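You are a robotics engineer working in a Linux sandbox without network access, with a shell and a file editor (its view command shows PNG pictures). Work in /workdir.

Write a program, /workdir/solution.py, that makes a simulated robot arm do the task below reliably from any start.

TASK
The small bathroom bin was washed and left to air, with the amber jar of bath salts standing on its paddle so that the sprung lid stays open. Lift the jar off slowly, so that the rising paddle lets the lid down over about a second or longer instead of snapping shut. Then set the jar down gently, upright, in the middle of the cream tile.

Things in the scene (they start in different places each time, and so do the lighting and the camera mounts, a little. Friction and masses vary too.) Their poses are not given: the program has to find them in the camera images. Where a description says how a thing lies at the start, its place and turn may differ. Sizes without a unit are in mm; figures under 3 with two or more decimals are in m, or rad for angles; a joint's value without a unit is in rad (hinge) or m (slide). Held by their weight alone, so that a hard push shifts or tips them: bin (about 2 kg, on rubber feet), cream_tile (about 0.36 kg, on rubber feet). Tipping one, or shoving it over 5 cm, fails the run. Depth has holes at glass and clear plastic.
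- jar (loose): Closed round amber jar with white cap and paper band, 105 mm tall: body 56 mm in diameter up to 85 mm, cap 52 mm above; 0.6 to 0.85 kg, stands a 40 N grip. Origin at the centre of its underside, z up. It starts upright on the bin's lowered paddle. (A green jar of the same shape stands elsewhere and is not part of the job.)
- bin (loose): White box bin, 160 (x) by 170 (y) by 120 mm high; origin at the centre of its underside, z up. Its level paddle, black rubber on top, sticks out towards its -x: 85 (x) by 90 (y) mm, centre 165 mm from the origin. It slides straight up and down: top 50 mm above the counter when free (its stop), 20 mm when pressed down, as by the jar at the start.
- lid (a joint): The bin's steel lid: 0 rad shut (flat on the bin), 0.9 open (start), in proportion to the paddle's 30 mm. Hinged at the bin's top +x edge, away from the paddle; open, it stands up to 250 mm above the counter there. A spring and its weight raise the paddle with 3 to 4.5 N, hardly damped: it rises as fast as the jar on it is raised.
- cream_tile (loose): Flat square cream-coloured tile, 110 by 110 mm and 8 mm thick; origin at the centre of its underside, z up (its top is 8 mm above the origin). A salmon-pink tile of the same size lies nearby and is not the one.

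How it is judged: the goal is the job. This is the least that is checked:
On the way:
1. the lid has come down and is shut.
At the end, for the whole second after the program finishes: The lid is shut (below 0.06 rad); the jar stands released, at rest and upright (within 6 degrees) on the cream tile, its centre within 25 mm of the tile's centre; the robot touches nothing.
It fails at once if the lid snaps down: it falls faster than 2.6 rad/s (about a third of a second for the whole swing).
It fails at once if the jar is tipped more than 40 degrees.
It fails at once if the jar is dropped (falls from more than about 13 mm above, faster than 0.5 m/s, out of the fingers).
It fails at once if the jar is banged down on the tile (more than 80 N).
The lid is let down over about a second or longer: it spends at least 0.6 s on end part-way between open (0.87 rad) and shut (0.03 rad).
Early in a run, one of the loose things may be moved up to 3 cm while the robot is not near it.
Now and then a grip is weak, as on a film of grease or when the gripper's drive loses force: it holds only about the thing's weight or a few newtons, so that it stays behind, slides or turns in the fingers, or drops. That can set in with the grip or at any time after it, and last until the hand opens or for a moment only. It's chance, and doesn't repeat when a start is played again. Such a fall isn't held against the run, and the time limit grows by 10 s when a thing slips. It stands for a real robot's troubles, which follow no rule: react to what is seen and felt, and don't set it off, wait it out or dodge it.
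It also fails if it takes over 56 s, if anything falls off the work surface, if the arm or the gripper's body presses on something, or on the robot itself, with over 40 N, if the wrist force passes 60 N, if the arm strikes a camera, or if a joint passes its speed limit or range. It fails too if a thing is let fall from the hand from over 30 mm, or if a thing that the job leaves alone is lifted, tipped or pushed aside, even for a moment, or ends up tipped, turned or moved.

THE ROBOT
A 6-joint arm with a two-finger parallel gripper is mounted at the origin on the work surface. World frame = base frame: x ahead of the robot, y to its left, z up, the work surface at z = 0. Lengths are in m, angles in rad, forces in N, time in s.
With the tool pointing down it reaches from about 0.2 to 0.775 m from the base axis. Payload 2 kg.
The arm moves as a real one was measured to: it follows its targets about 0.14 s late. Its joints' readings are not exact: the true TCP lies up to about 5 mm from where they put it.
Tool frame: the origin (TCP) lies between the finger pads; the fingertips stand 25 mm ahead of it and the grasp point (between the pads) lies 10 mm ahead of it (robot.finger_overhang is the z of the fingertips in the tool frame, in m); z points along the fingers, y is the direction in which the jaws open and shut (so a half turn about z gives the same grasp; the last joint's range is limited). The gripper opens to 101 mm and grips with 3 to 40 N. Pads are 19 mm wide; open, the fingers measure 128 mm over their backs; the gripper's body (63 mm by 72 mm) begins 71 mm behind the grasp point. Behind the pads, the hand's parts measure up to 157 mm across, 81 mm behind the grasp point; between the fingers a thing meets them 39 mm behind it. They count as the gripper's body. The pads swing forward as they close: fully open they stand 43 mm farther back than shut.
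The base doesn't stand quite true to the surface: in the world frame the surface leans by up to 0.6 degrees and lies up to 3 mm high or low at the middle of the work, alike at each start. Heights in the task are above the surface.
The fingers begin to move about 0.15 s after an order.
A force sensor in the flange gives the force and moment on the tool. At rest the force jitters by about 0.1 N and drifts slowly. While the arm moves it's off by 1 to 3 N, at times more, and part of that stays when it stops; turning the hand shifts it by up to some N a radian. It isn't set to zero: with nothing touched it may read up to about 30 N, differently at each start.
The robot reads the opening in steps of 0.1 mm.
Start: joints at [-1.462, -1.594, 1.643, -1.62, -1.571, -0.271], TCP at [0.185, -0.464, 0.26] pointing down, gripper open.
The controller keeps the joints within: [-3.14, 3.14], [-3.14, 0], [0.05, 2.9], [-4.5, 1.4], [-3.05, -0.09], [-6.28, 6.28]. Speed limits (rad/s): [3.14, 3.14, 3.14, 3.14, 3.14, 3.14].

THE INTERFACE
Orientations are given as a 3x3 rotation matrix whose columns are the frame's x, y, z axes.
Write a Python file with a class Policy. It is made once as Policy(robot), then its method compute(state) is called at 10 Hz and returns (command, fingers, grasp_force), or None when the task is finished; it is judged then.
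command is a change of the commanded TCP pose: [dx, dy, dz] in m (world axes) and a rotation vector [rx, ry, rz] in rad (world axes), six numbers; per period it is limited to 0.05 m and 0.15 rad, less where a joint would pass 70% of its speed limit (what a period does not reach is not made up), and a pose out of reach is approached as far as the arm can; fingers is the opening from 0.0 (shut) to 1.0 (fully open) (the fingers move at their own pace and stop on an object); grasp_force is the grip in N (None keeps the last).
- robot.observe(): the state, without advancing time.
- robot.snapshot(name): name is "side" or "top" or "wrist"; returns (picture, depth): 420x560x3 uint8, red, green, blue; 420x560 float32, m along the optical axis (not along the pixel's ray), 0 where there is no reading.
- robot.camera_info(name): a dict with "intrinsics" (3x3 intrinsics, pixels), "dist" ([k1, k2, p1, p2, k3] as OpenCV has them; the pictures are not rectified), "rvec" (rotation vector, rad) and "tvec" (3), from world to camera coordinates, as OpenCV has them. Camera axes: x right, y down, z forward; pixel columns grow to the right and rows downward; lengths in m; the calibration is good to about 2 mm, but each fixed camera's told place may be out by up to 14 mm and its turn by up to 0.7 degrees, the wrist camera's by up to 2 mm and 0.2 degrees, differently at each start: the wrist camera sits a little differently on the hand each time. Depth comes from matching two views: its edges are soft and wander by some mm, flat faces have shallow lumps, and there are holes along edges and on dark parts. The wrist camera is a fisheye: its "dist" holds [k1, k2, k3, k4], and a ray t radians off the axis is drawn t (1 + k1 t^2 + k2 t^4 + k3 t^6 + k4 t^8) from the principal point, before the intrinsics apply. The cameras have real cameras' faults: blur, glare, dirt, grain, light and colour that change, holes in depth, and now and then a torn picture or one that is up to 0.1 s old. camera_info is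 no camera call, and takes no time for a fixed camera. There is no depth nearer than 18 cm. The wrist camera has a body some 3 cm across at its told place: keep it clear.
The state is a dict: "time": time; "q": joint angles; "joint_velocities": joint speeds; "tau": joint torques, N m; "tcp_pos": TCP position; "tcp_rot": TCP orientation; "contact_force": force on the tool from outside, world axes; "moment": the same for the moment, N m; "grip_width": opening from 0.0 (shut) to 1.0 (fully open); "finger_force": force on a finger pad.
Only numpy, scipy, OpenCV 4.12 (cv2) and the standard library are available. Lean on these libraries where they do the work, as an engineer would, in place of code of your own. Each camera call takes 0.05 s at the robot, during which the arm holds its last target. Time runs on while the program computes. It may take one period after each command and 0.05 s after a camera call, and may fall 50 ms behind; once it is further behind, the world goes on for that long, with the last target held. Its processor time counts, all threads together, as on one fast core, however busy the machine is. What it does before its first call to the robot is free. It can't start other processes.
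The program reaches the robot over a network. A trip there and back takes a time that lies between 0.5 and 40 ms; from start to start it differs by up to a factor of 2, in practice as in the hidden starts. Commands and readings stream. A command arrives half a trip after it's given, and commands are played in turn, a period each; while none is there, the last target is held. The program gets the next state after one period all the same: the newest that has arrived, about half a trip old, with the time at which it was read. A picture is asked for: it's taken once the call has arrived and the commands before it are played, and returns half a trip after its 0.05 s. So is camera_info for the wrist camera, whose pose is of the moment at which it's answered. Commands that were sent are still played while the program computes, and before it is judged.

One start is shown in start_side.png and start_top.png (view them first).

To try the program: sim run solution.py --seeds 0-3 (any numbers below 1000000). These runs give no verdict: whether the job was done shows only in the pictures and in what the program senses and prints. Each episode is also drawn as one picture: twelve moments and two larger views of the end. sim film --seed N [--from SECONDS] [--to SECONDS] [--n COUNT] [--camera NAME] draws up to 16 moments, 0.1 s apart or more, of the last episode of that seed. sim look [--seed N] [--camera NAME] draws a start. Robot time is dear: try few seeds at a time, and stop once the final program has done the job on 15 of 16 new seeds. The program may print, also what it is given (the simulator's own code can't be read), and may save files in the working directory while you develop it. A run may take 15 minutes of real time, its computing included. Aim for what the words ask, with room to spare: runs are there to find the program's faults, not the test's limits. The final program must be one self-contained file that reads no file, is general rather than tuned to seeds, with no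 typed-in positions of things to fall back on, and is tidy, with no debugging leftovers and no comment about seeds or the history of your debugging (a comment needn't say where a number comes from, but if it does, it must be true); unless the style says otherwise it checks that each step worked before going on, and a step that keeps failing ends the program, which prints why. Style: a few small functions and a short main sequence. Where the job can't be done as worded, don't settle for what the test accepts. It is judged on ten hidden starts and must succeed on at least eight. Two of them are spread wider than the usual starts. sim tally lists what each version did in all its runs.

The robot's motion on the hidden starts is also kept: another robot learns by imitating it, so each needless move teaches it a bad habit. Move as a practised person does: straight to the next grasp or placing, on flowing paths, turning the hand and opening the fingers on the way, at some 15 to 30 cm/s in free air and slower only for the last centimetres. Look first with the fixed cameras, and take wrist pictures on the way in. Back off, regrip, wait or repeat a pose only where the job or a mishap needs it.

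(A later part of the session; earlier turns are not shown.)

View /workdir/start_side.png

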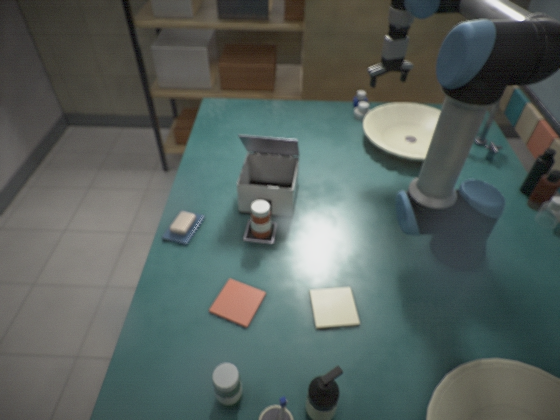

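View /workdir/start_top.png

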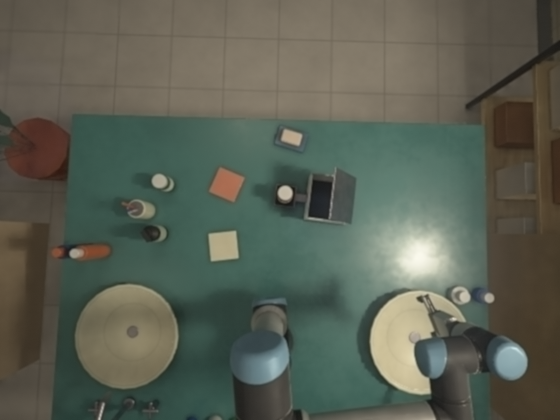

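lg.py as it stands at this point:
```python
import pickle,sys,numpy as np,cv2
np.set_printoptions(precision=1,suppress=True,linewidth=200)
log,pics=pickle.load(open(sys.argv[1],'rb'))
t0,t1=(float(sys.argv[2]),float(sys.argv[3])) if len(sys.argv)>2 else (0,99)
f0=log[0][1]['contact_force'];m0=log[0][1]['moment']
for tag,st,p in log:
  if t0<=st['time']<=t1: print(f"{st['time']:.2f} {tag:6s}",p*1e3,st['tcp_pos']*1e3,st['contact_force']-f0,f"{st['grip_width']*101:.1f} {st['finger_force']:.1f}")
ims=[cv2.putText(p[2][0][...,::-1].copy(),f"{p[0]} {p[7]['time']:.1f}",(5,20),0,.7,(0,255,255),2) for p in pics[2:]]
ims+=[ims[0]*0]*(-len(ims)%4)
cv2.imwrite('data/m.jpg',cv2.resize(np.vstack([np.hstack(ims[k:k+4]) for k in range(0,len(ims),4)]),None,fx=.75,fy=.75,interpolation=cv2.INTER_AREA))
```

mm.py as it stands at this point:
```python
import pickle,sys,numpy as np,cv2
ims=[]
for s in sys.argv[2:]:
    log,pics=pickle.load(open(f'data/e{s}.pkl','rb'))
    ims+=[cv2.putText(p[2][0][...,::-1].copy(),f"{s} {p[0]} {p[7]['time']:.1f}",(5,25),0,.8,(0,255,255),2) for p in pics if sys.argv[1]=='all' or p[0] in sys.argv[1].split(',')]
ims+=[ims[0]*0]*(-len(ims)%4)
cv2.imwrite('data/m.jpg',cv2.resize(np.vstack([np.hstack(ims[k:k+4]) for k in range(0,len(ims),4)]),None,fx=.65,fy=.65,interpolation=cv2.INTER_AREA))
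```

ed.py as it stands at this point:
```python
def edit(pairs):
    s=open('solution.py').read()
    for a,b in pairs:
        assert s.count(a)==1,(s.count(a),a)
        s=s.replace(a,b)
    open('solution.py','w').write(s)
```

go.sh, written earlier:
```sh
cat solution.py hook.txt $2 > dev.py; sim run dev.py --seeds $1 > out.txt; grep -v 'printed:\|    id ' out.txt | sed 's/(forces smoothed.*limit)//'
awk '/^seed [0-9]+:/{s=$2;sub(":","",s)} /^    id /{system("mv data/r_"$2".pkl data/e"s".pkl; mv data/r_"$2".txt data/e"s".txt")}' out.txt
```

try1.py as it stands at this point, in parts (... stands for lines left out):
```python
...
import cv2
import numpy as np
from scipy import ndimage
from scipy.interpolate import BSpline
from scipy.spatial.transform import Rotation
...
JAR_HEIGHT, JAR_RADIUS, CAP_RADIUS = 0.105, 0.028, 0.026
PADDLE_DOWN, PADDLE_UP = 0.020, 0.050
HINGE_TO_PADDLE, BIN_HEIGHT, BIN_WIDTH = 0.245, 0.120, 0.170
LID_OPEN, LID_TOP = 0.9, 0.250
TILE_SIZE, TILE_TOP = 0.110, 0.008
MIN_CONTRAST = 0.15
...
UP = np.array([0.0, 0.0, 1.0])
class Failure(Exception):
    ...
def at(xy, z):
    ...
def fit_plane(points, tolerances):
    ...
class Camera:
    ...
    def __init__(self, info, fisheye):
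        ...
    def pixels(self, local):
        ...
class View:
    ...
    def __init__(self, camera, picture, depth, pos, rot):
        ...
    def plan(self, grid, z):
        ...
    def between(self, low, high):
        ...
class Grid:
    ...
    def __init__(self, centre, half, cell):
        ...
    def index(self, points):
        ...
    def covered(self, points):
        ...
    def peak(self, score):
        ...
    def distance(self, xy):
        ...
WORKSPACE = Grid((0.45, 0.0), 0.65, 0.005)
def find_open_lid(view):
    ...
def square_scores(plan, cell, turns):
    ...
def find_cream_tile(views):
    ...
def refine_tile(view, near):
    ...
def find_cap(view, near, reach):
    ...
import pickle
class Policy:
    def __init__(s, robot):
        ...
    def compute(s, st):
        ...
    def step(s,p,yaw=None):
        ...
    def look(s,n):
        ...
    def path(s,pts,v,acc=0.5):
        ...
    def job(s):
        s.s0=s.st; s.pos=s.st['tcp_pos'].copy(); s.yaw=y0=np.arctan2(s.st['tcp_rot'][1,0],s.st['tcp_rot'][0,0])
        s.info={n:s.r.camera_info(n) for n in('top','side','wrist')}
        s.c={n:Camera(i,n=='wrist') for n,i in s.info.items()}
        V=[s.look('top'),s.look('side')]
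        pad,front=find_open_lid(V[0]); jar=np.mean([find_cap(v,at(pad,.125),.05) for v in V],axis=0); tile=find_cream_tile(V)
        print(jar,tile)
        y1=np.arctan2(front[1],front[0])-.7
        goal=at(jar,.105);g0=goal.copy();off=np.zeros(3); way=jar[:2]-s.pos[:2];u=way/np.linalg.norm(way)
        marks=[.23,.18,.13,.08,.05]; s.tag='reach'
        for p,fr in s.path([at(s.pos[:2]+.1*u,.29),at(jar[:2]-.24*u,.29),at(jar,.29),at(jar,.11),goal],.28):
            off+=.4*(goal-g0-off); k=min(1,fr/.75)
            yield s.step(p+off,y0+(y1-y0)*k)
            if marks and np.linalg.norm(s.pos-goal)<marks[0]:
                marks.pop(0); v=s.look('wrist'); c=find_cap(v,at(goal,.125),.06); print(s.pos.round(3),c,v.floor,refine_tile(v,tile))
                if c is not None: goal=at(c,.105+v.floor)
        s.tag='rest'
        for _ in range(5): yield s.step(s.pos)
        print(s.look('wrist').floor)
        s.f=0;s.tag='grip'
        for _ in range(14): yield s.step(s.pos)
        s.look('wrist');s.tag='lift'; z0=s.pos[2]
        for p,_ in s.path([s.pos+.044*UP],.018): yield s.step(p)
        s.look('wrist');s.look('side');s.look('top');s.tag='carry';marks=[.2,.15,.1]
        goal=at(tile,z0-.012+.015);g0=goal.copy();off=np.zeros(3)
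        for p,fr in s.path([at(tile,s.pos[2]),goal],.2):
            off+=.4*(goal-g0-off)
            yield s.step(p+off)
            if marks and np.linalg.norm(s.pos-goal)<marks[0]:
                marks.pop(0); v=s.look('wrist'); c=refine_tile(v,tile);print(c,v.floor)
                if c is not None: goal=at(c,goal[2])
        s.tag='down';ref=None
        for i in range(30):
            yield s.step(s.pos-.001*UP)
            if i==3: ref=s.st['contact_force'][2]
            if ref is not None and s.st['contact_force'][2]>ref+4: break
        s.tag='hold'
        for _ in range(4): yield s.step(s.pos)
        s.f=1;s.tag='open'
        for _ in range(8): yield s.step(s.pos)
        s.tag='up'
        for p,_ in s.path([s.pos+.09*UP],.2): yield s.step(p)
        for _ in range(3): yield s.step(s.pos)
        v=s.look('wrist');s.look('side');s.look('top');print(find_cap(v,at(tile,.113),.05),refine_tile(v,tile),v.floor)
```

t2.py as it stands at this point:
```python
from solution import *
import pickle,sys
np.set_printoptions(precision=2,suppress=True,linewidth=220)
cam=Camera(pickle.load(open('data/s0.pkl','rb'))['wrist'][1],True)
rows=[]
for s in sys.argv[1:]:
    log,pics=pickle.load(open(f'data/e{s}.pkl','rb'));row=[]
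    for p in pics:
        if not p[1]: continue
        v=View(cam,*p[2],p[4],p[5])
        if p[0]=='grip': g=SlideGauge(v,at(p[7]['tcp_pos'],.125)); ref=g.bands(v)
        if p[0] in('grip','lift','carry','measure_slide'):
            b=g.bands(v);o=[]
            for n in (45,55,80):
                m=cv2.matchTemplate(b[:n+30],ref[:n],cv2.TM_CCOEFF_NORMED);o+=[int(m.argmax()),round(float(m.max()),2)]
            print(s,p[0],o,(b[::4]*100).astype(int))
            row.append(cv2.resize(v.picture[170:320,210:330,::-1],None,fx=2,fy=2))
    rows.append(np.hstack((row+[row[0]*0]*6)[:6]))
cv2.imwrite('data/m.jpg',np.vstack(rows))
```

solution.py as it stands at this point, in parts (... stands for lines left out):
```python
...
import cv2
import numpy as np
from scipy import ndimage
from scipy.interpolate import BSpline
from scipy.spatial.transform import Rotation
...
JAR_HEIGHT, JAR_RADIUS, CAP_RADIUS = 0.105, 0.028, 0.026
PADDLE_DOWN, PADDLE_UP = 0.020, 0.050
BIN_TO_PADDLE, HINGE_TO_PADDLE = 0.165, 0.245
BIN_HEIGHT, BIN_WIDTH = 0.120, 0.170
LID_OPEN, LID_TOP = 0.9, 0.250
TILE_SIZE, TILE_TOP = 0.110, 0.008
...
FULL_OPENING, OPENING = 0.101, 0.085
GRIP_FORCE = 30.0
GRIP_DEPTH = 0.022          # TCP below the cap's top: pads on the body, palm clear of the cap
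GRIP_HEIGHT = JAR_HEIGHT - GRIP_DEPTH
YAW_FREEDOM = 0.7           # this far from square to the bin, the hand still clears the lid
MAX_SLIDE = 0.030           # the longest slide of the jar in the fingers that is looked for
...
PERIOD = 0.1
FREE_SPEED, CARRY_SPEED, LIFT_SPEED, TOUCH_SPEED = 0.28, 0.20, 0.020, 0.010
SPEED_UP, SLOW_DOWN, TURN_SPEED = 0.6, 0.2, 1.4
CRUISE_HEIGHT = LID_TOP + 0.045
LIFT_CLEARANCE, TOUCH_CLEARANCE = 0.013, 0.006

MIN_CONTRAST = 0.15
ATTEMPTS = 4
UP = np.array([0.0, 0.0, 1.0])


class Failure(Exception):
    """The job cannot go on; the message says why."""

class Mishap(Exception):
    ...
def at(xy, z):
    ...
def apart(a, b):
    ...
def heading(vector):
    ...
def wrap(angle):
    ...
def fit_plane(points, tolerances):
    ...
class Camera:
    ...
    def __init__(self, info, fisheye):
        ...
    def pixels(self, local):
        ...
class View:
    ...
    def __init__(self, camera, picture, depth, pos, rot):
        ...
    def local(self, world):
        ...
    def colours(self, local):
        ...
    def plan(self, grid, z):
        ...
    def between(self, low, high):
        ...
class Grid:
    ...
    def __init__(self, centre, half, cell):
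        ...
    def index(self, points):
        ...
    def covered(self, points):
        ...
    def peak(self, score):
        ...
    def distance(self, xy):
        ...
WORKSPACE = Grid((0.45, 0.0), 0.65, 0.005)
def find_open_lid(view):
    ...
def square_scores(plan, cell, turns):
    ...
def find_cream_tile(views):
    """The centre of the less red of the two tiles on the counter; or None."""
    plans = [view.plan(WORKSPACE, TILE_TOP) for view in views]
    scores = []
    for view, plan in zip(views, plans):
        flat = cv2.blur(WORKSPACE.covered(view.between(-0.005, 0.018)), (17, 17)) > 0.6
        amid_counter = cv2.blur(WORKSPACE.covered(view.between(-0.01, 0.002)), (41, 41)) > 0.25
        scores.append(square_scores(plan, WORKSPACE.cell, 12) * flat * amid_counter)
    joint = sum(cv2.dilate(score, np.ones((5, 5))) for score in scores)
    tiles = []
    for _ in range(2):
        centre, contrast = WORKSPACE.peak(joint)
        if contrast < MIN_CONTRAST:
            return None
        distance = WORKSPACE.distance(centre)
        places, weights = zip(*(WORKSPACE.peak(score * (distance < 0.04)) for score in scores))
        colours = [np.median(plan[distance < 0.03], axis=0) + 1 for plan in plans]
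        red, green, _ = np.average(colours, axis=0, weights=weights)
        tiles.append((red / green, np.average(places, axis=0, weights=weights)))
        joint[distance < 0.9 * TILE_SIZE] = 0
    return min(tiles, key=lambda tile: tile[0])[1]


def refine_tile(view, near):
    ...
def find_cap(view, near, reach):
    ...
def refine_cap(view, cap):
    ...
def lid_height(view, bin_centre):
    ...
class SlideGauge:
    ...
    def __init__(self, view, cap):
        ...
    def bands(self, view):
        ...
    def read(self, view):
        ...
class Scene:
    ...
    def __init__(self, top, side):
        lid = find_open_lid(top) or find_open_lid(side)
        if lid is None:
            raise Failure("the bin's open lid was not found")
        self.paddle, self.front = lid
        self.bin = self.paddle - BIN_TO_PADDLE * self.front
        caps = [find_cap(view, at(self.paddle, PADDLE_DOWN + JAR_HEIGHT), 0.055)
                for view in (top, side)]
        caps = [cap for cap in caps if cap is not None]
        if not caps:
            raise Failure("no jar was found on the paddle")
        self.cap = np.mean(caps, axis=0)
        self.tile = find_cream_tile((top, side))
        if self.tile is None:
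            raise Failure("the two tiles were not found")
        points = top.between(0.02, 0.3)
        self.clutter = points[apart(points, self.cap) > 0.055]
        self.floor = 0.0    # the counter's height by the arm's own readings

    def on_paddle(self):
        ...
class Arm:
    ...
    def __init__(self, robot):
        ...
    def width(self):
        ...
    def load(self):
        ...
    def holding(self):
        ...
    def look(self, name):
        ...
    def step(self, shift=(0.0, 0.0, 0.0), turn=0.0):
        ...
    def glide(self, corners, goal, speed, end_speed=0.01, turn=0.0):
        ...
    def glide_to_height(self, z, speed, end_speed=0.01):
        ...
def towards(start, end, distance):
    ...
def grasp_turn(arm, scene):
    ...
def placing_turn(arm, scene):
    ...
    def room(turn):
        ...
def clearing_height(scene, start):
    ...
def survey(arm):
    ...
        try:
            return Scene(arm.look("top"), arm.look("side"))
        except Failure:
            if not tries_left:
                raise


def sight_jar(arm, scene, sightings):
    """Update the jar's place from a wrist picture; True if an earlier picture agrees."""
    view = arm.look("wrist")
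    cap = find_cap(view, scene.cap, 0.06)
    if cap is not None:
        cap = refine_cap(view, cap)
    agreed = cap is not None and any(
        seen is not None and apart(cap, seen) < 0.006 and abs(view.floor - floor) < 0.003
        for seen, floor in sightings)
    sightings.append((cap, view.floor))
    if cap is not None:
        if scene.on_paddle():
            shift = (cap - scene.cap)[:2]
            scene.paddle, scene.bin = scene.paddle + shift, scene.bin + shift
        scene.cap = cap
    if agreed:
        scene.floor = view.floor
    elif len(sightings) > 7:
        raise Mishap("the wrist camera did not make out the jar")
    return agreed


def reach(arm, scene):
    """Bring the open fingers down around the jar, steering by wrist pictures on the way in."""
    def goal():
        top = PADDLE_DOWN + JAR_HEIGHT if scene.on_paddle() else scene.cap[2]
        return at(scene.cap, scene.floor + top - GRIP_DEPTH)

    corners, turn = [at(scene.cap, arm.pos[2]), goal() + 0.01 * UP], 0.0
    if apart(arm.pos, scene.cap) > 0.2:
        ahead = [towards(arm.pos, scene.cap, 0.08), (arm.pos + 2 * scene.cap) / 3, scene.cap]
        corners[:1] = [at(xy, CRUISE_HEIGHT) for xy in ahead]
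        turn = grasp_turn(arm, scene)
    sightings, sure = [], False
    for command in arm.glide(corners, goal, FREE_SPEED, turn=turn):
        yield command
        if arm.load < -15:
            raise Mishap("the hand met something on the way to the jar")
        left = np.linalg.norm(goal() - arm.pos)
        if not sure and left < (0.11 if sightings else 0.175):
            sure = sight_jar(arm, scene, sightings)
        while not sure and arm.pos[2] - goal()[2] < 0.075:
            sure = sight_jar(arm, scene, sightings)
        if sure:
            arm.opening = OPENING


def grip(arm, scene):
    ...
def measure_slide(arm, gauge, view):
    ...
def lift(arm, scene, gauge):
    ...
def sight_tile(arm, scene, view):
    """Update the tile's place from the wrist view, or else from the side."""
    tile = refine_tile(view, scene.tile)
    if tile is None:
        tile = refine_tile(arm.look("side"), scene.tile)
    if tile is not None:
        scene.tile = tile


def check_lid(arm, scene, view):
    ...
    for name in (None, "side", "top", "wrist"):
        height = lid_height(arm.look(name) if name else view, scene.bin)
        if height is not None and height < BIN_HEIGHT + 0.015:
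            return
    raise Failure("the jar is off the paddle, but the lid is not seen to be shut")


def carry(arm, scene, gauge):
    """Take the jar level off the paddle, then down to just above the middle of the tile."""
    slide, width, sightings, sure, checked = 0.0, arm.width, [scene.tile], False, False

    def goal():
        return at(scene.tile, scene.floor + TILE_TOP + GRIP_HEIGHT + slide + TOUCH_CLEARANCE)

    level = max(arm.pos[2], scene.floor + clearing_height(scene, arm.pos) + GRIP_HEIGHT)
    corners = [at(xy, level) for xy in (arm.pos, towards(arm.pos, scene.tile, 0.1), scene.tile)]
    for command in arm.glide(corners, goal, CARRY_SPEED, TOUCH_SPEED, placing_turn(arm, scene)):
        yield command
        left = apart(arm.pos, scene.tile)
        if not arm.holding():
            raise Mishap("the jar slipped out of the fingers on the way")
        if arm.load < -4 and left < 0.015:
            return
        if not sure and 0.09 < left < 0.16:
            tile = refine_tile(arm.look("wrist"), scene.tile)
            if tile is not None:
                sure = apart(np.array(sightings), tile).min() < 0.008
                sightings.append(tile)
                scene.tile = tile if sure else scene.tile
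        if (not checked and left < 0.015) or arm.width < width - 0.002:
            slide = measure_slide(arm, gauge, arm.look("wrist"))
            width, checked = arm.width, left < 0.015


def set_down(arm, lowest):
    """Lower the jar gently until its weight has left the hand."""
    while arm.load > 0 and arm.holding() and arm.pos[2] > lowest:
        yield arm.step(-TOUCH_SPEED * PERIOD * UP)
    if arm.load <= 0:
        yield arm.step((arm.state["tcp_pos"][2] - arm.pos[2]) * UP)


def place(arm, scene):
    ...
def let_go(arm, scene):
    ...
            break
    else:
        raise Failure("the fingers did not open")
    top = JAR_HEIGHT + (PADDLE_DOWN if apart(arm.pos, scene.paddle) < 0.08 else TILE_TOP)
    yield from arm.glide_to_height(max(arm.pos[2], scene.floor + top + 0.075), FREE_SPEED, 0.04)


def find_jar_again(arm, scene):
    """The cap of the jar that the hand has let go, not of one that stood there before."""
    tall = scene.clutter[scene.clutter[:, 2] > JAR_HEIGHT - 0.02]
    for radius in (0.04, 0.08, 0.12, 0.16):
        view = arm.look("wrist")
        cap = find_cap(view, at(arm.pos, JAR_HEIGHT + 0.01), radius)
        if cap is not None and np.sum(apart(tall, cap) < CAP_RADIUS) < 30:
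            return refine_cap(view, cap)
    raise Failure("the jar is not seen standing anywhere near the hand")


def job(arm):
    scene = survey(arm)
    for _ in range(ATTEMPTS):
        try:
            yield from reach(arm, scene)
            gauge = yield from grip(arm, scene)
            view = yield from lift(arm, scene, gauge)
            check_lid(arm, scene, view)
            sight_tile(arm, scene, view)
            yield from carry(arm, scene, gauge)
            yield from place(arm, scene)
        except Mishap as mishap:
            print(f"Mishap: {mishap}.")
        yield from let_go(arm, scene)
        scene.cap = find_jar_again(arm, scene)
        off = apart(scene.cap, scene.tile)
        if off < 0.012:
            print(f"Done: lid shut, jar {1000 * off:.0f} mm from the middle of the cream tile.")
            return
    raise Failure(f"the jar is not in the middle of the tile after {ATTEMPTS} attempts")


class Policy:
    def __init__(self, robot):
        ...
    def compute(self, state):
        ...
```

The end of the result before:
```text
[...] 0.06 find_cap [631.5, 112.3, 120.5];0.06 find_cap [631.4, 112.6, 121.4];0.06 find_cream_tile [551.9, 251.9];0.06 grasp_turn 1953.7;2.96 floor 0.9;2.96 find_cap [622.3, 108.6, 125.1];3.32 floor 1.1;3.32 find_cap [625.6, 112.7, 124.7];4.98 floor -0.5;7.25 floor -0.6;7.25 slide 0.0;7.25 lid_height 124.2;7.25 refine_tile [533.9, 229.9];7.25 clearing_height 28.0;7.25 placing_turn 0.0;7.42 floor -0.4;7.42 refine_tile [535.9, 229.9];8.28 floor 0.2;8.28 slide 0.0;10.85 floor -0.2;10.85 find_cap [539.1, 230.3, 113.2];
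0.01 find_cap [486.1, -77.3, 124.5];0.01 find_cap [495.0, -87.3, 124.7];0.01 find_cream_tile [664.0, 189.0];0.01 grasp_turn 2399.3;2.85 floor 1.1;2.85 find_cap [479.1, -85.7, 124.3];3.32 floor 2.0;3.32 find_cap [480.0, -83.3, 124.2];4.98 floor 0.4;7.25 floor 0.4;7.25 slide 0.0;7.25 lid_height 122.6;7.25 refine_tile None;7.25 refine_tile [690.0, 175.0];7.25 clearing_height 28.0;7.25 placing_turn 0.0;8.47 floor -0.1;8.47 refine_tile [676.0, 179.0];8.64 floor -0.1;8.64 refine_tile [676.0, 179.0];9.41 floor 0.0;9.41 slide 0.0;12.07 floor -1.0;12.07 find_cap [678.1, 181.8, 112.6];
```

```bash
cd /workdir; python3 lg.py data/e5.pkl 4.7 12.9; python3 lg.py data/e9.pkl 4.4 11.6 | awk 'NR%2==0'; python3 mm.py grip,lift,carry 5 9 14; sim tally
```

View /workdir/data/m.jpg

```text
4.77 grip   [694.6  53.9 100.7] [694.6  53.9 100.8] [-1.7 -6.8  0.3] 68.3 0.0
4.87 grip   [694.6  53.9 100.7] [694.5  54.1 100.7] [-5.2 -2.8  3.3] 55.7 1.6
4.97 grip   [694.6  53.9 100.7] [694.7  54.  101.2] [-3.3 -6.   5.3] 54.6 31.4
5.07 lift   [694.6  53.9 102.7] [694.7  54.  101.2] [-2.9 -6.4  4.1] 54.6 31.4
5.23 lift   [694.6  53.9 104.7] [694.7  54.  101.1] [-1.1 -6.7 -0.3] 54.9 19.6
5.33 lift   [694.6  53.9 106.7] [694.5  53.9 102. ] [-1.3 -7.  -1.8] 54.9 18.8
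5.43 lift   [694.6  53.9 108.7] [694.5  53.9 103.9] [-1.2 -6.8 -1.2] 54.9 17.3
5.53 lift   [694.6  53.9 110.7] [694.6  53.9 105.9] [-1.1 -7.  -1.9] 54.8 19.5
5.63 lift   [694.6  53.9 112.7] [694.6  53.9 107.9] [-1.7 -7.  -1.8] 54.8 19.6
5.73 lift   [694.6  53.9 114.7] [694.6  53.9 109.9] [-1.1 -6.6 -1.5] 54.6 19.6
5.83 lift   [694.6  53.9 116.7] [694.6  53.9 111.9] [-1.7 -6.9 -1.4] 54.5 19.6
5.93 lift   [694.6  53.9 118.7] [694.6  53.9 113.9] [-1.7 -6.6 -1.3] 54.2 19.6
6.03 lift   [694.6  53.9 120.7] [694.6  53.9 115.9] [-1.6 -6.2 -1.6] 53.8 19.6
6.13 lift   [694.6  53.9 120.7] [695.   54.1 118.8] [-0.6 -5.2 -0.3] 50.7 26.5
6.30 lift   [694.6  53.9 119.7] [694.6  53.8 120.4] [-1.2 -7.4 -1.6] 50.9 18.1
6.40 lift   [694.6  53.9 118.7] [694.7  53.7 120.5] [-1.  -7.1 -1. ] 50.9 18.6
6.50 lift   [694.6  53.9 120.2] [694.8  53.7 120.2] [-0.5 -7.4  1.8] 50.9 19.4
6.60 let_go [694.6  53.9 120.2] [694.9  53.7 119.8] [-1.1 -7.2  3.9] 50.9 20.8
6.70 let_go [694.6  53.9 120.2] [694.8  53.8 120. ] [-0.8 -7.   0.1] 50.9 19.8
6.80 let_go [694.6  53.9 120.2] [694.7  53.8 120.1] [-1.8 -6.6  0.1] 54.9 0.0
6.90 let_go [694.6  53.9 126.2] [694.6  53.9 120.1] [-1.6 -6.4  0.2] 67.6 0.0
7.00 let_go [694.6  53.9 138.2] [694.5  53.9 120.7] [-1.4 -6.4 -0.5] 80.2 0.0
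7.10 let_go [694.6  53.9 153.1] [694.5  53.9 125. ] [-1.5 -6.6 -1. ] 84.9 0.0
7.20 let_go [694.6  53.9 166.1] [694.6  53.9 134.7] [-2.3 -5.9 -0.3] 84.9 0.0
7.30 let_go [694.6  53.9 177. ] [694.7  53.9 147.9] [-1.7 -6.6 -0. ] 84.9 0.0
7.40 let_go [694.6  53.9 186. ] [694.8  53.9 161.1] [-1.3 -7.4  0.5] 84.9 0.0
7.50 let_go [694.6  53.9 192.9] [694.8  53.9 172.7] [-0.6 -6.5  0.2] 84.9 0.0
7.60 let_go [694.6  53.9 197.7] [694.8  53.9 182.4] [-1.6 -6.6 -0.6] 84.9 0.0
7.70 reach  [695.9  53.3 192. ] [694.8  53.9 190. ] [-1.6 -6.9 -0.1] 84.9 0.0
7.86 reach  [696.2  52.9 180.1] [695.   53.8 196.4] [-1.7 -6.3  0.2] 84.9 0.0
8.02 reach  [696.6  52.8 161.8] [695.8  53.4 191.8] [-1.3 -5.7  1.2] 84.9 0.0
8.18 reach  [696.7  52.8 146.1] [696.4  52.9 180.1] [-1.5 -7.   1.7] 84.9 0.0
8.28 reach  [696.7  52.8 132.8] [696.8  52.8 167.3] [-1.7 -6.4  0.4] 84.9 0.0
8.38 reach  [696.8  52.8 121.6] [696.8  52.8 152. ] [-1.5 -6.2 -0.8] 84.9 0.0
8.48 reach  [696.8  52.8 112.6] [696.8  52.8 138. ] [-1.6 -6.4  0.4] 84.9 0.0
8.58 reach  [696.8  52.8 105.7] [696.8  52.8 126.1] [-1.  -5.8  0.3] 84.9 0.0
8.68 reach  [696.8  52.8 100.8] [696.8  52.8 116.2] [-1.  -6.7 -0.3] 84.9 0.0
8.78 reach  [696.8  52.8  97.9] [696.7  52.8 108.6] [-1.3 -6.4  0.6] 84.9 0.0
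8.88 reach  [696.8  52.8  97.3] [696.7  52.8 102.9] [-1.6 -6.3  0.7] 84.9 0.0
8.98 grip   [696.8  52.8  97.3] [696.8  52.8  99.4] [-1.7 -6.6  0.3] 84.9 0.0
9.08 grip   [696.8  52.8  97.3] [696.8  52.8  97.8] [-1.9 -6.2  0.5] 84.9 0.0
9.18 grip   [696.8  52.8  97.3] [696.8  52.8  97.4] [-1.4 -6.3  0.2] 81.0 0.0
9.28 grip   [696.8  52.8  97.3] [696.8  52.8  97.3] [-1.4 -6.2  0.2] 68.3 0.0
9.38 grip   [696.8  52.8  97.3] [696.7  53.   97.3] [-3.  -3.2  2.7] 55.7 0.9
9.48 grip   [696.8  52.8  97.3] [696.9  52.9  97.7] [-3.1 -5.8  4.7] 54.8 31.6
9.58 lift   [696.8  52.8  99.3] [696.9  52.9  97.6] [-3.2 -5.6  3.9] 54.8 31.5
9.75 lift   [696.8  52.8 101.3] [696.8  52.9  97.6] [-1.7 -6.3 -0.3] 55.1 18.9
9.85 lift   [696.8  52.8 103.3] [696.7  52.9  98.6] [-1.6 -6.3 -0.8] 55.1 18.0
9.95 lift   [696.8  52.8 105.3] [696.7  52.8 100.4] [-1.4 -6.6 -1.2] 55.1 16.8
10.05 lift   [696.8  52.8 107.3] [696.7  52.8 102.4] [-1.4 -6.5 -1.3] 54.9 18.7
10.15 lift   [696.8  52.8 109.3] [696.7  52.8 104.4] [-1.2 -6.4 -1.7] 54.9 18.8
10.25 lift   [696.8  52.8 111.3] [696.7  52.8 106.4] [-1.5 -6.8 -1.8] 54.8 18.8
10.35 lift   [696.8  52.8 113.3] [696.7  52.8 108.4] [-1.7 -6.2 -1.4] 54.8 18.8
10.45 lift   [696.8  52.8 115.3] [696.7  52.8 110.4] [-1.6 -6.  -1.7] 54.6 18.8
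10.55 lift   [696.8  52.8 117.3] [696.7  52.8 112.4] [-1.6 -6.3 -1.5] 54.5 18.8
10.65 lift   [696.8  52.8 119.3] [696.7  52.8 114.4] [-1.7 -6.2 -1.8] 54.2 18.8
10.75 lift   [696.8  52.8 121.3] [696.8  52.8 116.5] [-2.6 -5.8  4.6] 53.4 17.7
10.85 lift   [696.8  52.8 121.3] [697.   52.9 119.1] [-1.3 -7.2  3.4] 50.9 21.6
11.01 lift   [696.8  52.8 120.3] [696.8  52.7 120.8] [-0.9 -7.3 -1.7] 51.0 17.0
11.11 lift   [696.8  52.8 119.3] [696.8  52.7 121. ] [-1.  -7.1 -0.8] 50.9 18.6
11.21 lift   [696.8  52.8 120.7] [697.   52.6 120.7] [-0.5 -7.6  1.8] 50.9 18.9
11.31 let_go [696.8  52.8 120.7] [697.   52.6 120.1] [-0.5 -7.5  1.8] 50.9 19.3
11.41 let_go [696.8  52.8 120.7] [696.8  52.7 120.3] [-0.7 -6.7 -1.2] 50.9 18.9
11.51 let_go [696.8  52.8 120.7] [696.8  52.7 120.5] [-1.7 -6.3  0. ] 54.9 0.0
11.61 let_go [696.8  52.8 126.7] [696.8  52.8 120.7] [-1.3 -6.2  0.4] 67.6 0.0
11.71 let_go [696.8  52.8 138.7] [696.7  52.8 121.2] [-1.7 -6.3 -0.3] 80.2 0.0
11.81 let_go [696.8  52.8 153.1] [696.6  52.8 125.6] [-2.2 -6.8 -1.4] 84.9 0.0
11.91 let_go [696.8  52.8 165.6] [696.7  52.8 135.2] [-1.4 -7.1 -0.8] 84.9 0.0
12.01 let_go [696.8  52.8 176. ] [696.9  52.8 148.1] [-1.4 -6.1 -0.3] 84.9 0.0
12.11 let_go [696.8  52.8 184.4] [697.   52.7 160.8] [-0.6 -6.3  0.4] 84.9 0.0
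12.21 let_go [696.8  52.8 190.9] [697.   52.8 171.9] [-1.  -6.5  0.6] 84.9 0.0
12.31 let_go [696.8  52.8 194.2] [696.9  52.8 181. ] [-1.7 -6.  -0.1] 84.9 0.0
12.41 reach  [697.3  51.6 188.5] [696.9  52.8 188. ] [-1.4 -6.6  0.5] 84.9 0.0
12.57 reach  [697.6  51.3 176.5] [697.1  52.7 193.2] [-2.3 -6.3  0.6] 84.9 0.0
12.74 reach  [697.6  51.1 160.4] [697.4  51.7 188.1] [-1.6 -5.7  1.3] 84.9 0.0
4.53 grip   [677.1 -47.7 102. ] [677.1 -47.6 102. ] [-4.6  5.7  0.2] 68.3 0.0
4.72 grip   [677.1 -47.7 102. ] [677.2 -47.5 102.4] [-6.7  6.3  5.6] 54.5 30.8
4.98 lift   [677.1 -47.7 106. ] [677.1 -47.5 102.6] [-5.8  5.7  2.2] 54.5 30.6
5.18 lift   [677.1 -47.7 110. ] [677.  -47.6 105.1] [-4.   5.5 -2.6] 54.5 31.5
5.38 lift   [677.1 -47.7 114. ] [677.1 -47.6 109.1] [-3.3  5.1 -3. ] 54.5 31.5
5.58 lift   [677.1 -47.7 118. ] [677.1 -47.6 113.1] [-3.3  5.3 -2.9] 54.5 31.5
5.78 lift   [677.1 -47.7 122. ] [677.1 -47.6 117. ] [-2.8  5.  -3. ] 54.5 31.5
5.98 lift   [677.1 -47.7 126. ] [677.  -47.6 121. ] [-3.6  5.6 -3.4] 54.5 31.5
6.18 lift   [677.1 -47.7 130. ] [677.  -47.6 125. ] [-3.9  5.3 -3.8] 54.5 31.6
6.38 lift   [677.1 -47.7 134. ] [677.  -47.6 129. ] [-3.9  4.9 -4.3] 54.5 31.7
6.58 lift   [677.1 -47.7 138. ] [677.  -47.6 132.9] [-3.6  5.6 -6.4] 54.4 32.7
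6.78 lift   [677.1 -47.7 142. ] [676.7 -47.5 136.5] [-4.4  5.3 -7.3] 54.4 33.1
6.98 lift   [677.1 -47.7 145. ] [676.7 -47.5 140.5] [-4.7  5.7 -6.6] 54.4 33.1
7.24 carry  [666.6 -33.  145. ] [676.5 -47.1 144. ] [-4.1  4.8 -7.4] 54.4 33.1
7.44 carry  [644.4  -2.2 145. ] [668.  -35.5 144.1] [-4.1  4.1 -6.7] 54.4 33.1
7.64 carry  [621.   30.3 145. ] [648.1  -7.5 144.3] [-4.5  5.  -6.7] 54.4 33.1
7.84 carry  [597.6  62.7 145. ] [625.   24.7 144.4] [-3.7  5.3 -7.3] 54.4 33.1
8.04 carry  [574.2  95.2 145. ] [601.6  57.1 144.3] [-4.1  4.9 -7. ] 54.0 41.3
8.24 carry  [550.9 127.6 145. ] [578.2  89.6 144.4] [-3.1  5.3 -6.7] 54.0 41.4
8.50 carry  [528.8 156.3 144.4] [551.8 126.  144.4] [-4.3  4.8 -6.1] 54.0 41.4
8.70 carry  [506.3 186.7 140.6] [532.4 151.4 143.9] [-4.7  5.5 -6.7] 54.0 41.4
8.90 carry  [488.  211.9 132.5] [510.3 181.3 140.7] [-3.4  5.6 -6.5] 54.0 41.4
9.10 carry  [475.7 228.9 119.9] [491.1 207.4 133.3] [-5.2  5.6 -6.6] 54.0 41.4
9.37 carry  [470.4 236.1 107.1] [475.9 228.  119.8] [-4.   5.3 -6.3] 54.0 41.4
9.57 carry  [469.6 237.3  98.9] [470.9 234.9 108.9] [-4.6  5.1 -6.2] 54.0 41.4
9.77 place  [469.6 237.3  96.8] [469.3 237.   99.9] [-4.8  5.5 -6.3] 54.0 41.4
9.97 place  [469.6 237.3  94.8] [469.1 237.2  96.7] [-4.6  5.9 -6.6] 54.0 41.4
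10.17 let_go [469.6 237.3  96.1] [469.7 237.6  95.9] [-8.8  5.2 12.5] 54.0 43.0
10.37 let_go [469.6 237.3  96.1] [469.4 237.3  95.9] [-4.6  5.4  0.1] 58.0 0.0
10.57 let_go [469.6 237.3 114.1] [469.5 237.3  96.5] [-4.7  5.7 -0.5] 83.2 0.0
10.77 let_go [469.6 237.3 145.1] [469.5 237.3 110.8] [-4.8  4.9 -0.6] 84.9 0.0
10.97 let_go [469.6 237.3 168.2] [469.8 237.4 139.6] [-4.5  5.3  0.1] 84.9 0.0
11.17 let_go [469.6 237.3 183.3] [469.8 237.4 164. ] [-4.8  5.5  0.1] 84.9 0.0
11.37 -      [469.6 237.3 187. ] [469.7 237.4 180.4] [-4.3  5.1 -0.3] 84.9 0.0
version 1, probe.py: 8 runs, on seeds 0-7; peak wrist force 0 N, highest fall 0 mm, largest shift of a thing to be left alone 0 mm
version 2, try1.py: 1 runs, on seeds 0; peak wrist force 8 N, highest fall 0 mm, largest shift of a thing to be left alone 0 mm
version 3, dev.py: 4 runs, on seeds 1-4; peak wrist force 20 N, highest fall 0 mm, largest shift of a thing to be left alone 0 mm
version 4, dev.py: 10 runs, on seeds 5-14; peak wrist force 19 N, highest fall 0 mm, largest shift of a thing to be left alone 0 mm
The program as it stands hasn't run.
```

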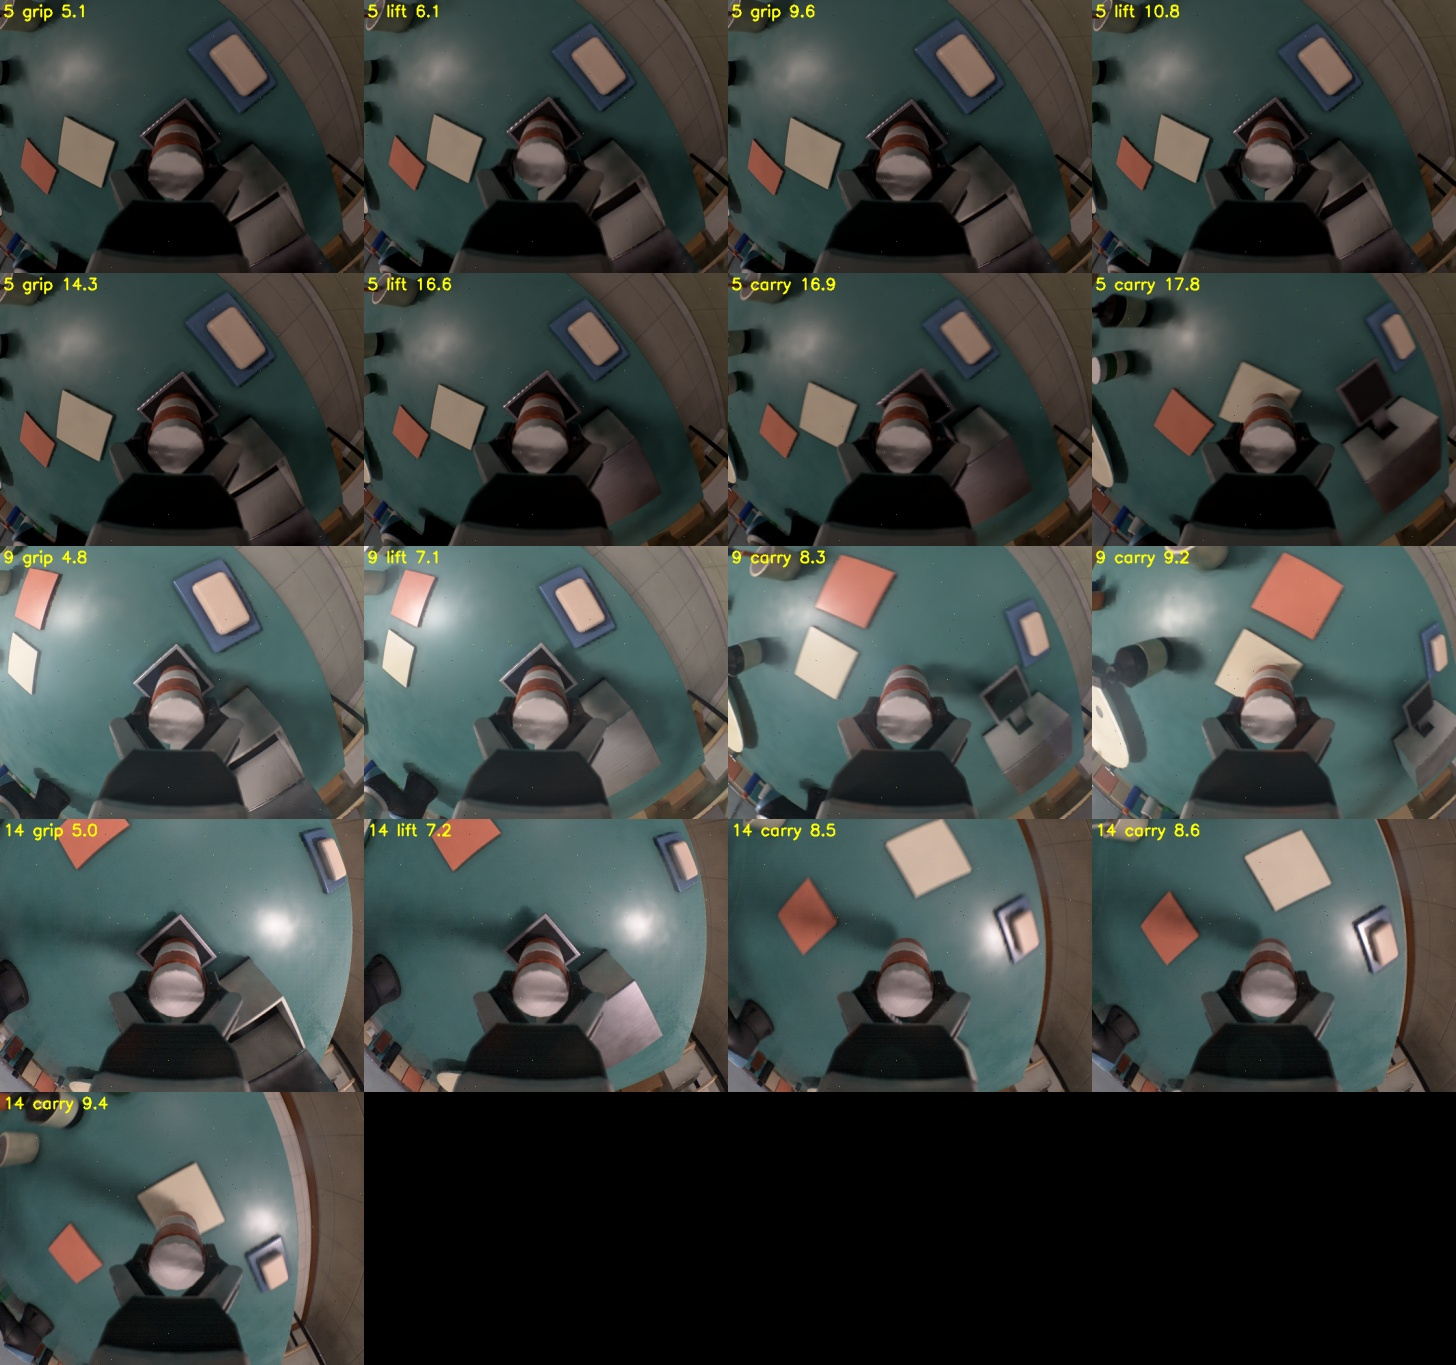

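```bash
cd /workdir; python3 - <<'E'
from ed import edit
edit([('ATTEMPTS = 4','ATTEMPTS = 6'),
('''own readings
''','''own readings
        self.sightings = []     # (cap, floor) from the wrist since the jar was last touched
'''),('self.floor = 0.0    #','self.floor = 0.0        #'),
('def sight_jar(arm, scene, sightings)','def sight_jar(arm, scene)'),
('''in sightings)
    sightings.append((cap''','''in scene.sightings)
    scene.sightings.append((cap'''),
('len(sightings) > 7','len(scene.sightings) > 7'),
('    sightings, sure = [], False\n','    sure = False\n'),
('''0.11 if sightings else 0.175):
            sure = sight_jar(arm, scene, sightings)''','''0.11 if scene.sightings else 0.175):
            sure = sight_jar(arm, scene)'''),
('sight_jar(arm, scene, sightings)','sight_jar(arm, scene)'),
('''            return refine_cap(view, cap)''','''            scene.cap = refine_cap(view, cap)
            scene.sightings = [(scene.cap, view.floor)]
            return'''),
('''"""The cap of the jar that the hand has let go, not of one that stood there before."""''','''"""Find the jar that the hand has let go, passing over any that stood there before."""'''),
('scene.cap = find_jar_again','find_jar_again'),
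])
E
cat > weak.txt <<'E'

_P2=Policy
class Policy(_P2):
    n=0;on=False;used=False
    def compute(s,st):
        o=_P2.compute(s,st)
        if o is None: return o
        if _log[-1][0]==_TAG: s.n+=1
        if s.n>=_N and not s.used: s.on=s.used=True
        if o[1]>0: s.on=False
        return (o[0],_W,3.0) if s.on else o
E
t(){ (cat weak.txt; echo "_TAG,_N,_W='$2',$3,$4") > w.txt; bash go.sh $1 w.txt; }
t 6 carry 7 0.0; t 9 carry 8 0.57; t 10 carry 2 0.0
python3 lg.py data/e6.pkl 7.4 10.5;python3 lg.py data/e9.pkl 7.8 9.5;  python3 mm.py carry,measure_slide,find_jar_again 6 9 10
```

View /workdir/data/m.jpg

```text
seed 6: ran (12.21 s, 0.16 s of it while the program computed)
  peaks : {'wrist_N': 10.7, 'joint_speed': 0.27}
    Done: lid shut, jar 3 mm from the middle of the cream tile.
seed 6 drawn, picture: /workdir/pics/film_24_6.png
1 run
seed 9: ran (13.5 s, 0.12 s of it while the program computed)
  peaks : {'wrist_N': 6.61, 'joint_speed': 0.24}
    Stopped: the jar is not seen standing anywhere near the hand.
seed 9 drawn, picture: /workdir/pics/film_25_9.png
1 run
seed 10: ran (12.11 s, 0.13 s of it while the program computed)
  peaks : {'wrist_N': 14.39, 'joint_speed': 0.21}
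    Done: lid shut, jar 1 mm from the middle of the cream tile.
seed 10 drawn, picture: /workdir/pics/film_26_10.png
1 run
7.42 carry  [534.9  13.6 145.3] [504.1 -22.1 144.8] [-9.  -5.7 -8. ] 54.5 33.7
7.52 carry  [547.9  28.8 145.3] [516.9  -7.2 144.8] [-9.  -7.1 -9.1] 54.5 33.7
7.62 carry  [560.1  43.2 145.3] [529.9   8.  144.8] [-9.4 -7.1 -9.1] 55.3 8.5
7.78 carry  [572.7  57.9 145.3] [546.2  27.2 144.7] [-9.6 -6.8 -1.1] 55.5 3.4
7.88 carry  [585.4  72.8 145.3] [556.   38.7 144.6] [-9.9 -7.  -7.7] 55.1 7.7
7.97 carry  [598.3  87.8 144.8] [568.1  52.6 144.7] [-9.3 -6.6 -8.4] 55.1 7.7
8.07 carry  [609.8 101.2 142.6] [580.6  67.2 144.7] [-9.5 -7.5 -8.5] 55.1 7.7
8.18 carry  [619.8 112.9 138.4] [593.3  82.  144.2] [-8.3 -6.2 -7.7] 55.1 7.7
8.28 carry  [628.  122.4 132.2] [605.1  95.9 142.3] [-8.9 -5.9 -8.1] 55.1 7.7
8.38 carry  [633.8 129.2 124.3] [615.6 108.1 138.8] [-9.2 -6.1 -7.8] 55.1 7.7
8.47 carry  [637.4 133.4 118.7] [624.2 118.4 133.2] [-8.9 -5.4 -7.7] 55.1 7.7
8.64 carry  [639.1 135.4 112.8] [632.5 128.4 124. ] [-9.4 -6.3 -7.7] 55.1 7.7
8.74 carry  [639.8 136.2 107.9] [635.6 131.8 119.5] [-8.9 -5.6 -7.5] 55.1 7.7
8.84 carry  [640.  136.4 104.5] [637.7 134.4 114.1] [-8.9 -6.3 -7.9] 55.1 7.7
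8.94 carry  [640.  136.4 102.8] [638.8 135.7 108.9] [-8.7 -6.2 -8.8] 55.1 7.7
9.04 carry  [640.  136.4 103. ] [639.2 136.2 105.1] [-8.4 -6.1 -8.4] 55.1 7.7
9.14 place  [640.  136.4 102. ] [639.3 136.4 102.8] [-8.9 -6.2 -8.1] 55.1 7.7
9.24 place  [640.  136.4 101. ] [639.4 136.4 102.1] [-9.1 -6.4 -8.4] 55.1 7.7
9.34 place  [640.  136.4 100. ] [639.4 136.5 101.4] [-8.6 -6.6 -8.6] 55.1 7.7
9.44 place  [640.  136.4  99. ] [639.5 136.5 100.5] [-8.6 -6.6 -8.3] 55.1 7.7
9.54 place  [640.  136.4  99.8] [639.6 136.4  99.8] [-10.5  -6.8  -0.2] 55.2 6.0
9.64 let_go [640.  136.4  99.8] [639.9 136.3  99.6] [-10.4  -7.8   2.4] 55.3 5.2
9.74 let_go [640.  136.4  99.8] [640.  136.4  99.9] [-11.   -7.4   3.7] 54.1 29.4
9.84 let_go [640.  136.4  99.8] [639.9 136.4  99.6] [-9.  -6.4 -0. ] 58.2 0.0
9.94 let_go [640.  136.4 105.8] [640.  136.4  99.8] [-9.  -6.2  0.2] 70.9 0.0
10.04 let_go [640.  136.4 117.8] [639.9 136.5 100.3] [-9.  -5.7 -0.8] 83.3 0.0
10.14 let_go [640.  136.4 134. ] [639.9 136.4 104.7] [-8.6 -6.2 -1. ] 84.9 0.0
10.24 let_go [640.  136.4 148.1] [639.9 136.4 114.5] [-8.8 -6.5 -0.7] 84.9 0.0
10.34 let_go [640.  136.4 160.3] [640.1 136.4 128.4] [-9.2 -6.3 -0.8] 84.9 0.0
10.44 let_go [640.  136.4 170.4] [640.2 136.5 142.8] [-8.8 -6.1 -1.2] 84.9 0.0
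7.88 carry  [585.9  78.6 145.1] [613.2  40.4 144.5] [-4.4  5.5 -7.4] 55.3 7.9
7.97 carry  [574.3  94.8 145.1] [601.8  56.7 144.8] [-4.2  5.7  0.2] 57.4 0.0
8.07 carry  [562.6 111.  145.1] [590.3  72.9 145.2] [-3.7  5.2 -0. ] 57.5 0.0
8.18 carry  [550.9 127.3 145.1] [578.6  89.2 145.2] [-4.6  4.8 -0.5] 57.5 0.0
8.28 carry  [540.1 141.1 145.1] [567.  105.4 145.2] [-3.9  4.5 -0.6] 57.6 0.0
8.43 carry  [528.9 155.9 144.5] [552.3 125.6 145.2] [-4.2  4.4 -0.8] 57.6 0.0
8.53 carry  [517.5 171.3 143.1] [543.4 137.1 145.1] [-4.7  4.5  0.2] 57.6 0.0
8.63 carry  [506.5 186.4 140.7] [532.9 151.1 144.6] [-4.7  5.7 -0.4] 57.6 0.0
8.73 carry  [496.6 200.  137.2] [521.8 166.  143.5] [-4.8  5.5  0.1] 57.6 0.0
8.83 carry  [488.1 211.8 132.6] [510.8 181.  141.4] [-4.7  4.9 -0.3] 57.6 0.0
8.93 carry  [481.1 221.5 126.9] [500.6 195.  138.3] [-4.5  5.4 -0.4] 57.6 0.0
9.03 carry  [475.7 228.9 120.1] [491.6 207.3 134.1] [-5.   5.3 -1.1] 57.6 0.0
9.13 carry  [472.3 233.6 120.8] [484.1 217.6 128.7] [-5.3  4.8  0. ] 57.6 0.0
9.36 carry  [470.5 236.1 122. ] [475.8 228.8 120.6] [-4.2  5.2 -0.9] 57.6 0.0
9.46 carry  [469.8 237.1 122.3] [473.3 232.1 120.7] [-4.7  5.  -0.5] 57.6 0.0
```

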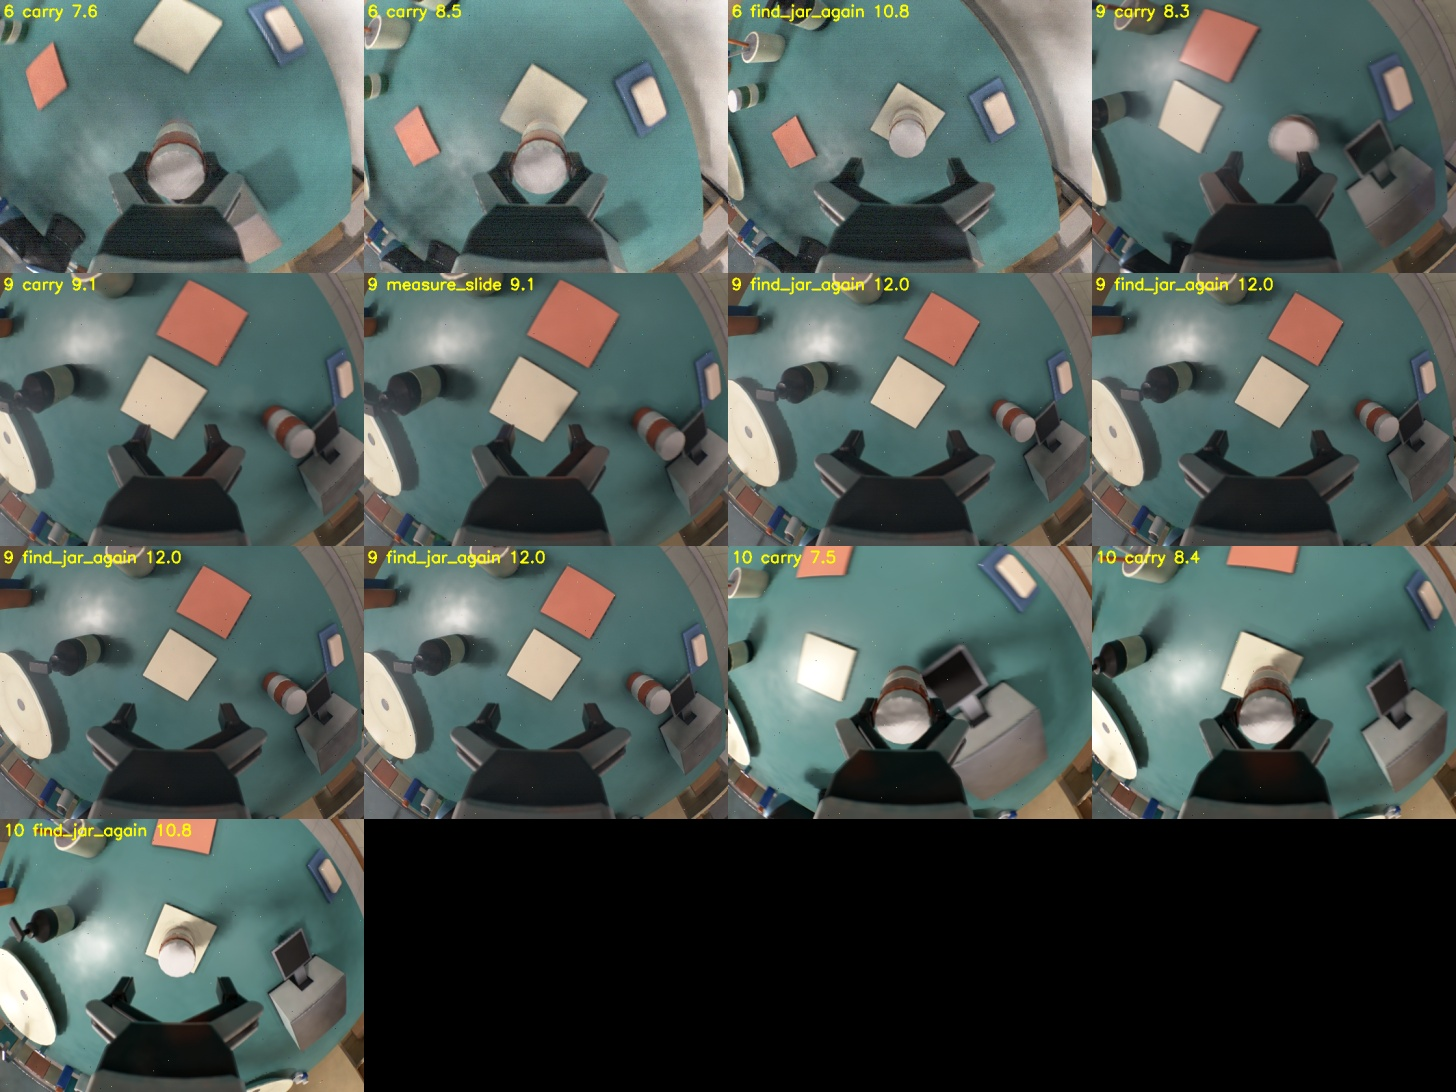

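```bash
cd /workdir; python3 - <<'E'
from ed import edit
s=open('solution.py').read()
old=s[s.index('def carry('):s.index('def set_down(')]
edit([(old,'''def confirm_tile(arm, scene, sightings):
    """Take the tile's place from a nearer wrist picture if an earlier sighting agrees."""
    tile = refine_tile(arm.look("wrist"), scene.tile)
    if tile is not None:
        if apart(np.array(sightings), tile).min() < 0.008:
            scene.tile, scene.tile_confirmed = tile, True
        sightings.append(tile)


def carry(arm, scene, gauge):
    """Take the jar level off the paddle, then down to just above the middle of the tile."""
    weight, width, sightings = arm.load, arm.width, [scene.tile]
    slide, light_periods, gauged_over_tile = 0.0, 0, False

    def goal():
        return at(scene.tile, scene.floor + TILE_TOP + GRIP_HEIGHT + slide + TOUCH_CLEARANCE)

    level = max(arm.pos[2], scene.floor + clearing_height(scene, arm.pos) + GRIP_HEIGHT)
    corners = [at(xy, level) for xy in (arm.pos, towards(arm.pos, scene.tile, 0.1), scene.tile)]
    for command in arm.glide(corners, goal, CARRY_SPEED, TOUCH_SPEED, placing_turn(arm, scene)):
        yield command
        left = apart(arm.pos, scene.tile)
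        over_tile = left < 0.015
        if over_tile and arm.load < -4:
            return
        light_periods = light_periods + 1 if arm.load < weight - 4.5 else 0
        if light_periods > 1 or arm.width < width - 0.002 or (over_tile and not gauged_over_tile):
            slide = measure_slide(arm, gauge, arm.look("wrist"))
            width, gauged_over_tile = arm.width, over_tile
        if not arm.holding() or (light_periods > 1 and slide > 0.005):
            raise Mishap("the jar slipped out of the fingers on the way")
        if not scene.tile_confirmed and 0.09 < left < 0.16:
            confirm_tile(arm, scene, sightings)


'''),
('''        points = top.between(0.02''','''        self.tile_confirmed = False
        points = top.between(0.02'''),
('''from the side."""
''','''from the side."""
    if scene.tile_confirmed:
        return
'''),
])
E
t(){ (cat weak.txt; echo "_TAG,_N,_W='$2',$3,$4") > w.txt; bash go.sh $1 w.txt; }
t 9 carry 8 0.57; t 10 carry 13 0.57
cat > t4.py <<'E'
import pickle,sys,glob
src=open('solution.py').read().replace("for _ in range(2):","for _ in range(3):").replace("if contrast < MIN_CONTRAST:","if 0:").replace("        joint[dist","        print(round(float(contrast),2),round(float(red/green),2),end=' | ')\n        joint[dist")
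exec(src)
d=pickle.load(open('data/s0.pkl','rb'));C=[Camera(d[n][1],False) for n in('top','side')]
for f in sorted(glob.glob('data/e*.pkl')):
    pics=pickle.load(open(f,'rb'))[1]
    find_cream_tile([View(c,*p[2],p[4],p[5]) for c,p in zip(C,pics)]);print(f)
E
python3 t4.py
```

```text
seed 9: ran (17.4 s, 0.25 s of it while the program computed)
  peaks : {'wrist_N': 20.74, 'joint_speed': 0.24}
    Mishap: the jar slipped out of the fingers on the way.
    Done: lid shut, jar 1 mm from the middle of the cream tile.
seed 9 drawn, picture: /workdir/pics/film_27_9.png
1 run
seed 10: ran (16.53 s, 0.14 s of it while the program computed)
  peaks : {'wrist_N': 29.73, 'joint_speed': 0.21}
    Done: lid shut, jar 0 mm from the middle of the cream tile.
seed 10 drawn, picture: /workdir/pics/film_28_10.png
1 run
0.74 1.0 | 0.66 1.4 | 0.19 1.0 | data/e1.pkl
0.76 1.01 | 0.58 1.37 | 0.16 0.77 | data/e10.pkl
0.56 1.34 | 0.49 1.0 | 0.1 1.0 | data/e11.pkl
0.77 0.99 | 0.67 1.43 | 0.15 0.95 | data/e12.pkl
0.72 1.0 | 0.56 1.38 | 0.13 0.98 | data/e13.pkl
0.64 1.35 | 0.58 1.02 | 0.11 0.76 | data/e14.pkl
0.85 1.02 | 0.71 1.48 | 0.12 0.82 | data/e2.pkl
0.85 1.05 | 0.63 1.49 | 0.16 0.87 | data/e3.pkl
0.78 1.07 | 0.71 1.57 | 0.16 1.12 | data/e4.pkl
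0.45 1.12 | 0.31 1.0 | 0.16 0.76 | data/e5.pkl
0.8 1.02 | 0.71 1.43 | 0.15 0.97 | data/e6.pkl
0.81 1.02 | 0.61 1.33 | 0.14 0.95 | data/e7.pkl
0.88 1.02 | 0.68 1.43 | 0.17 0.87 | data/e8.pkl
0.57 1.33 | 0.53 1.01 | 0.14 0.78 | data/e9.pkl
```

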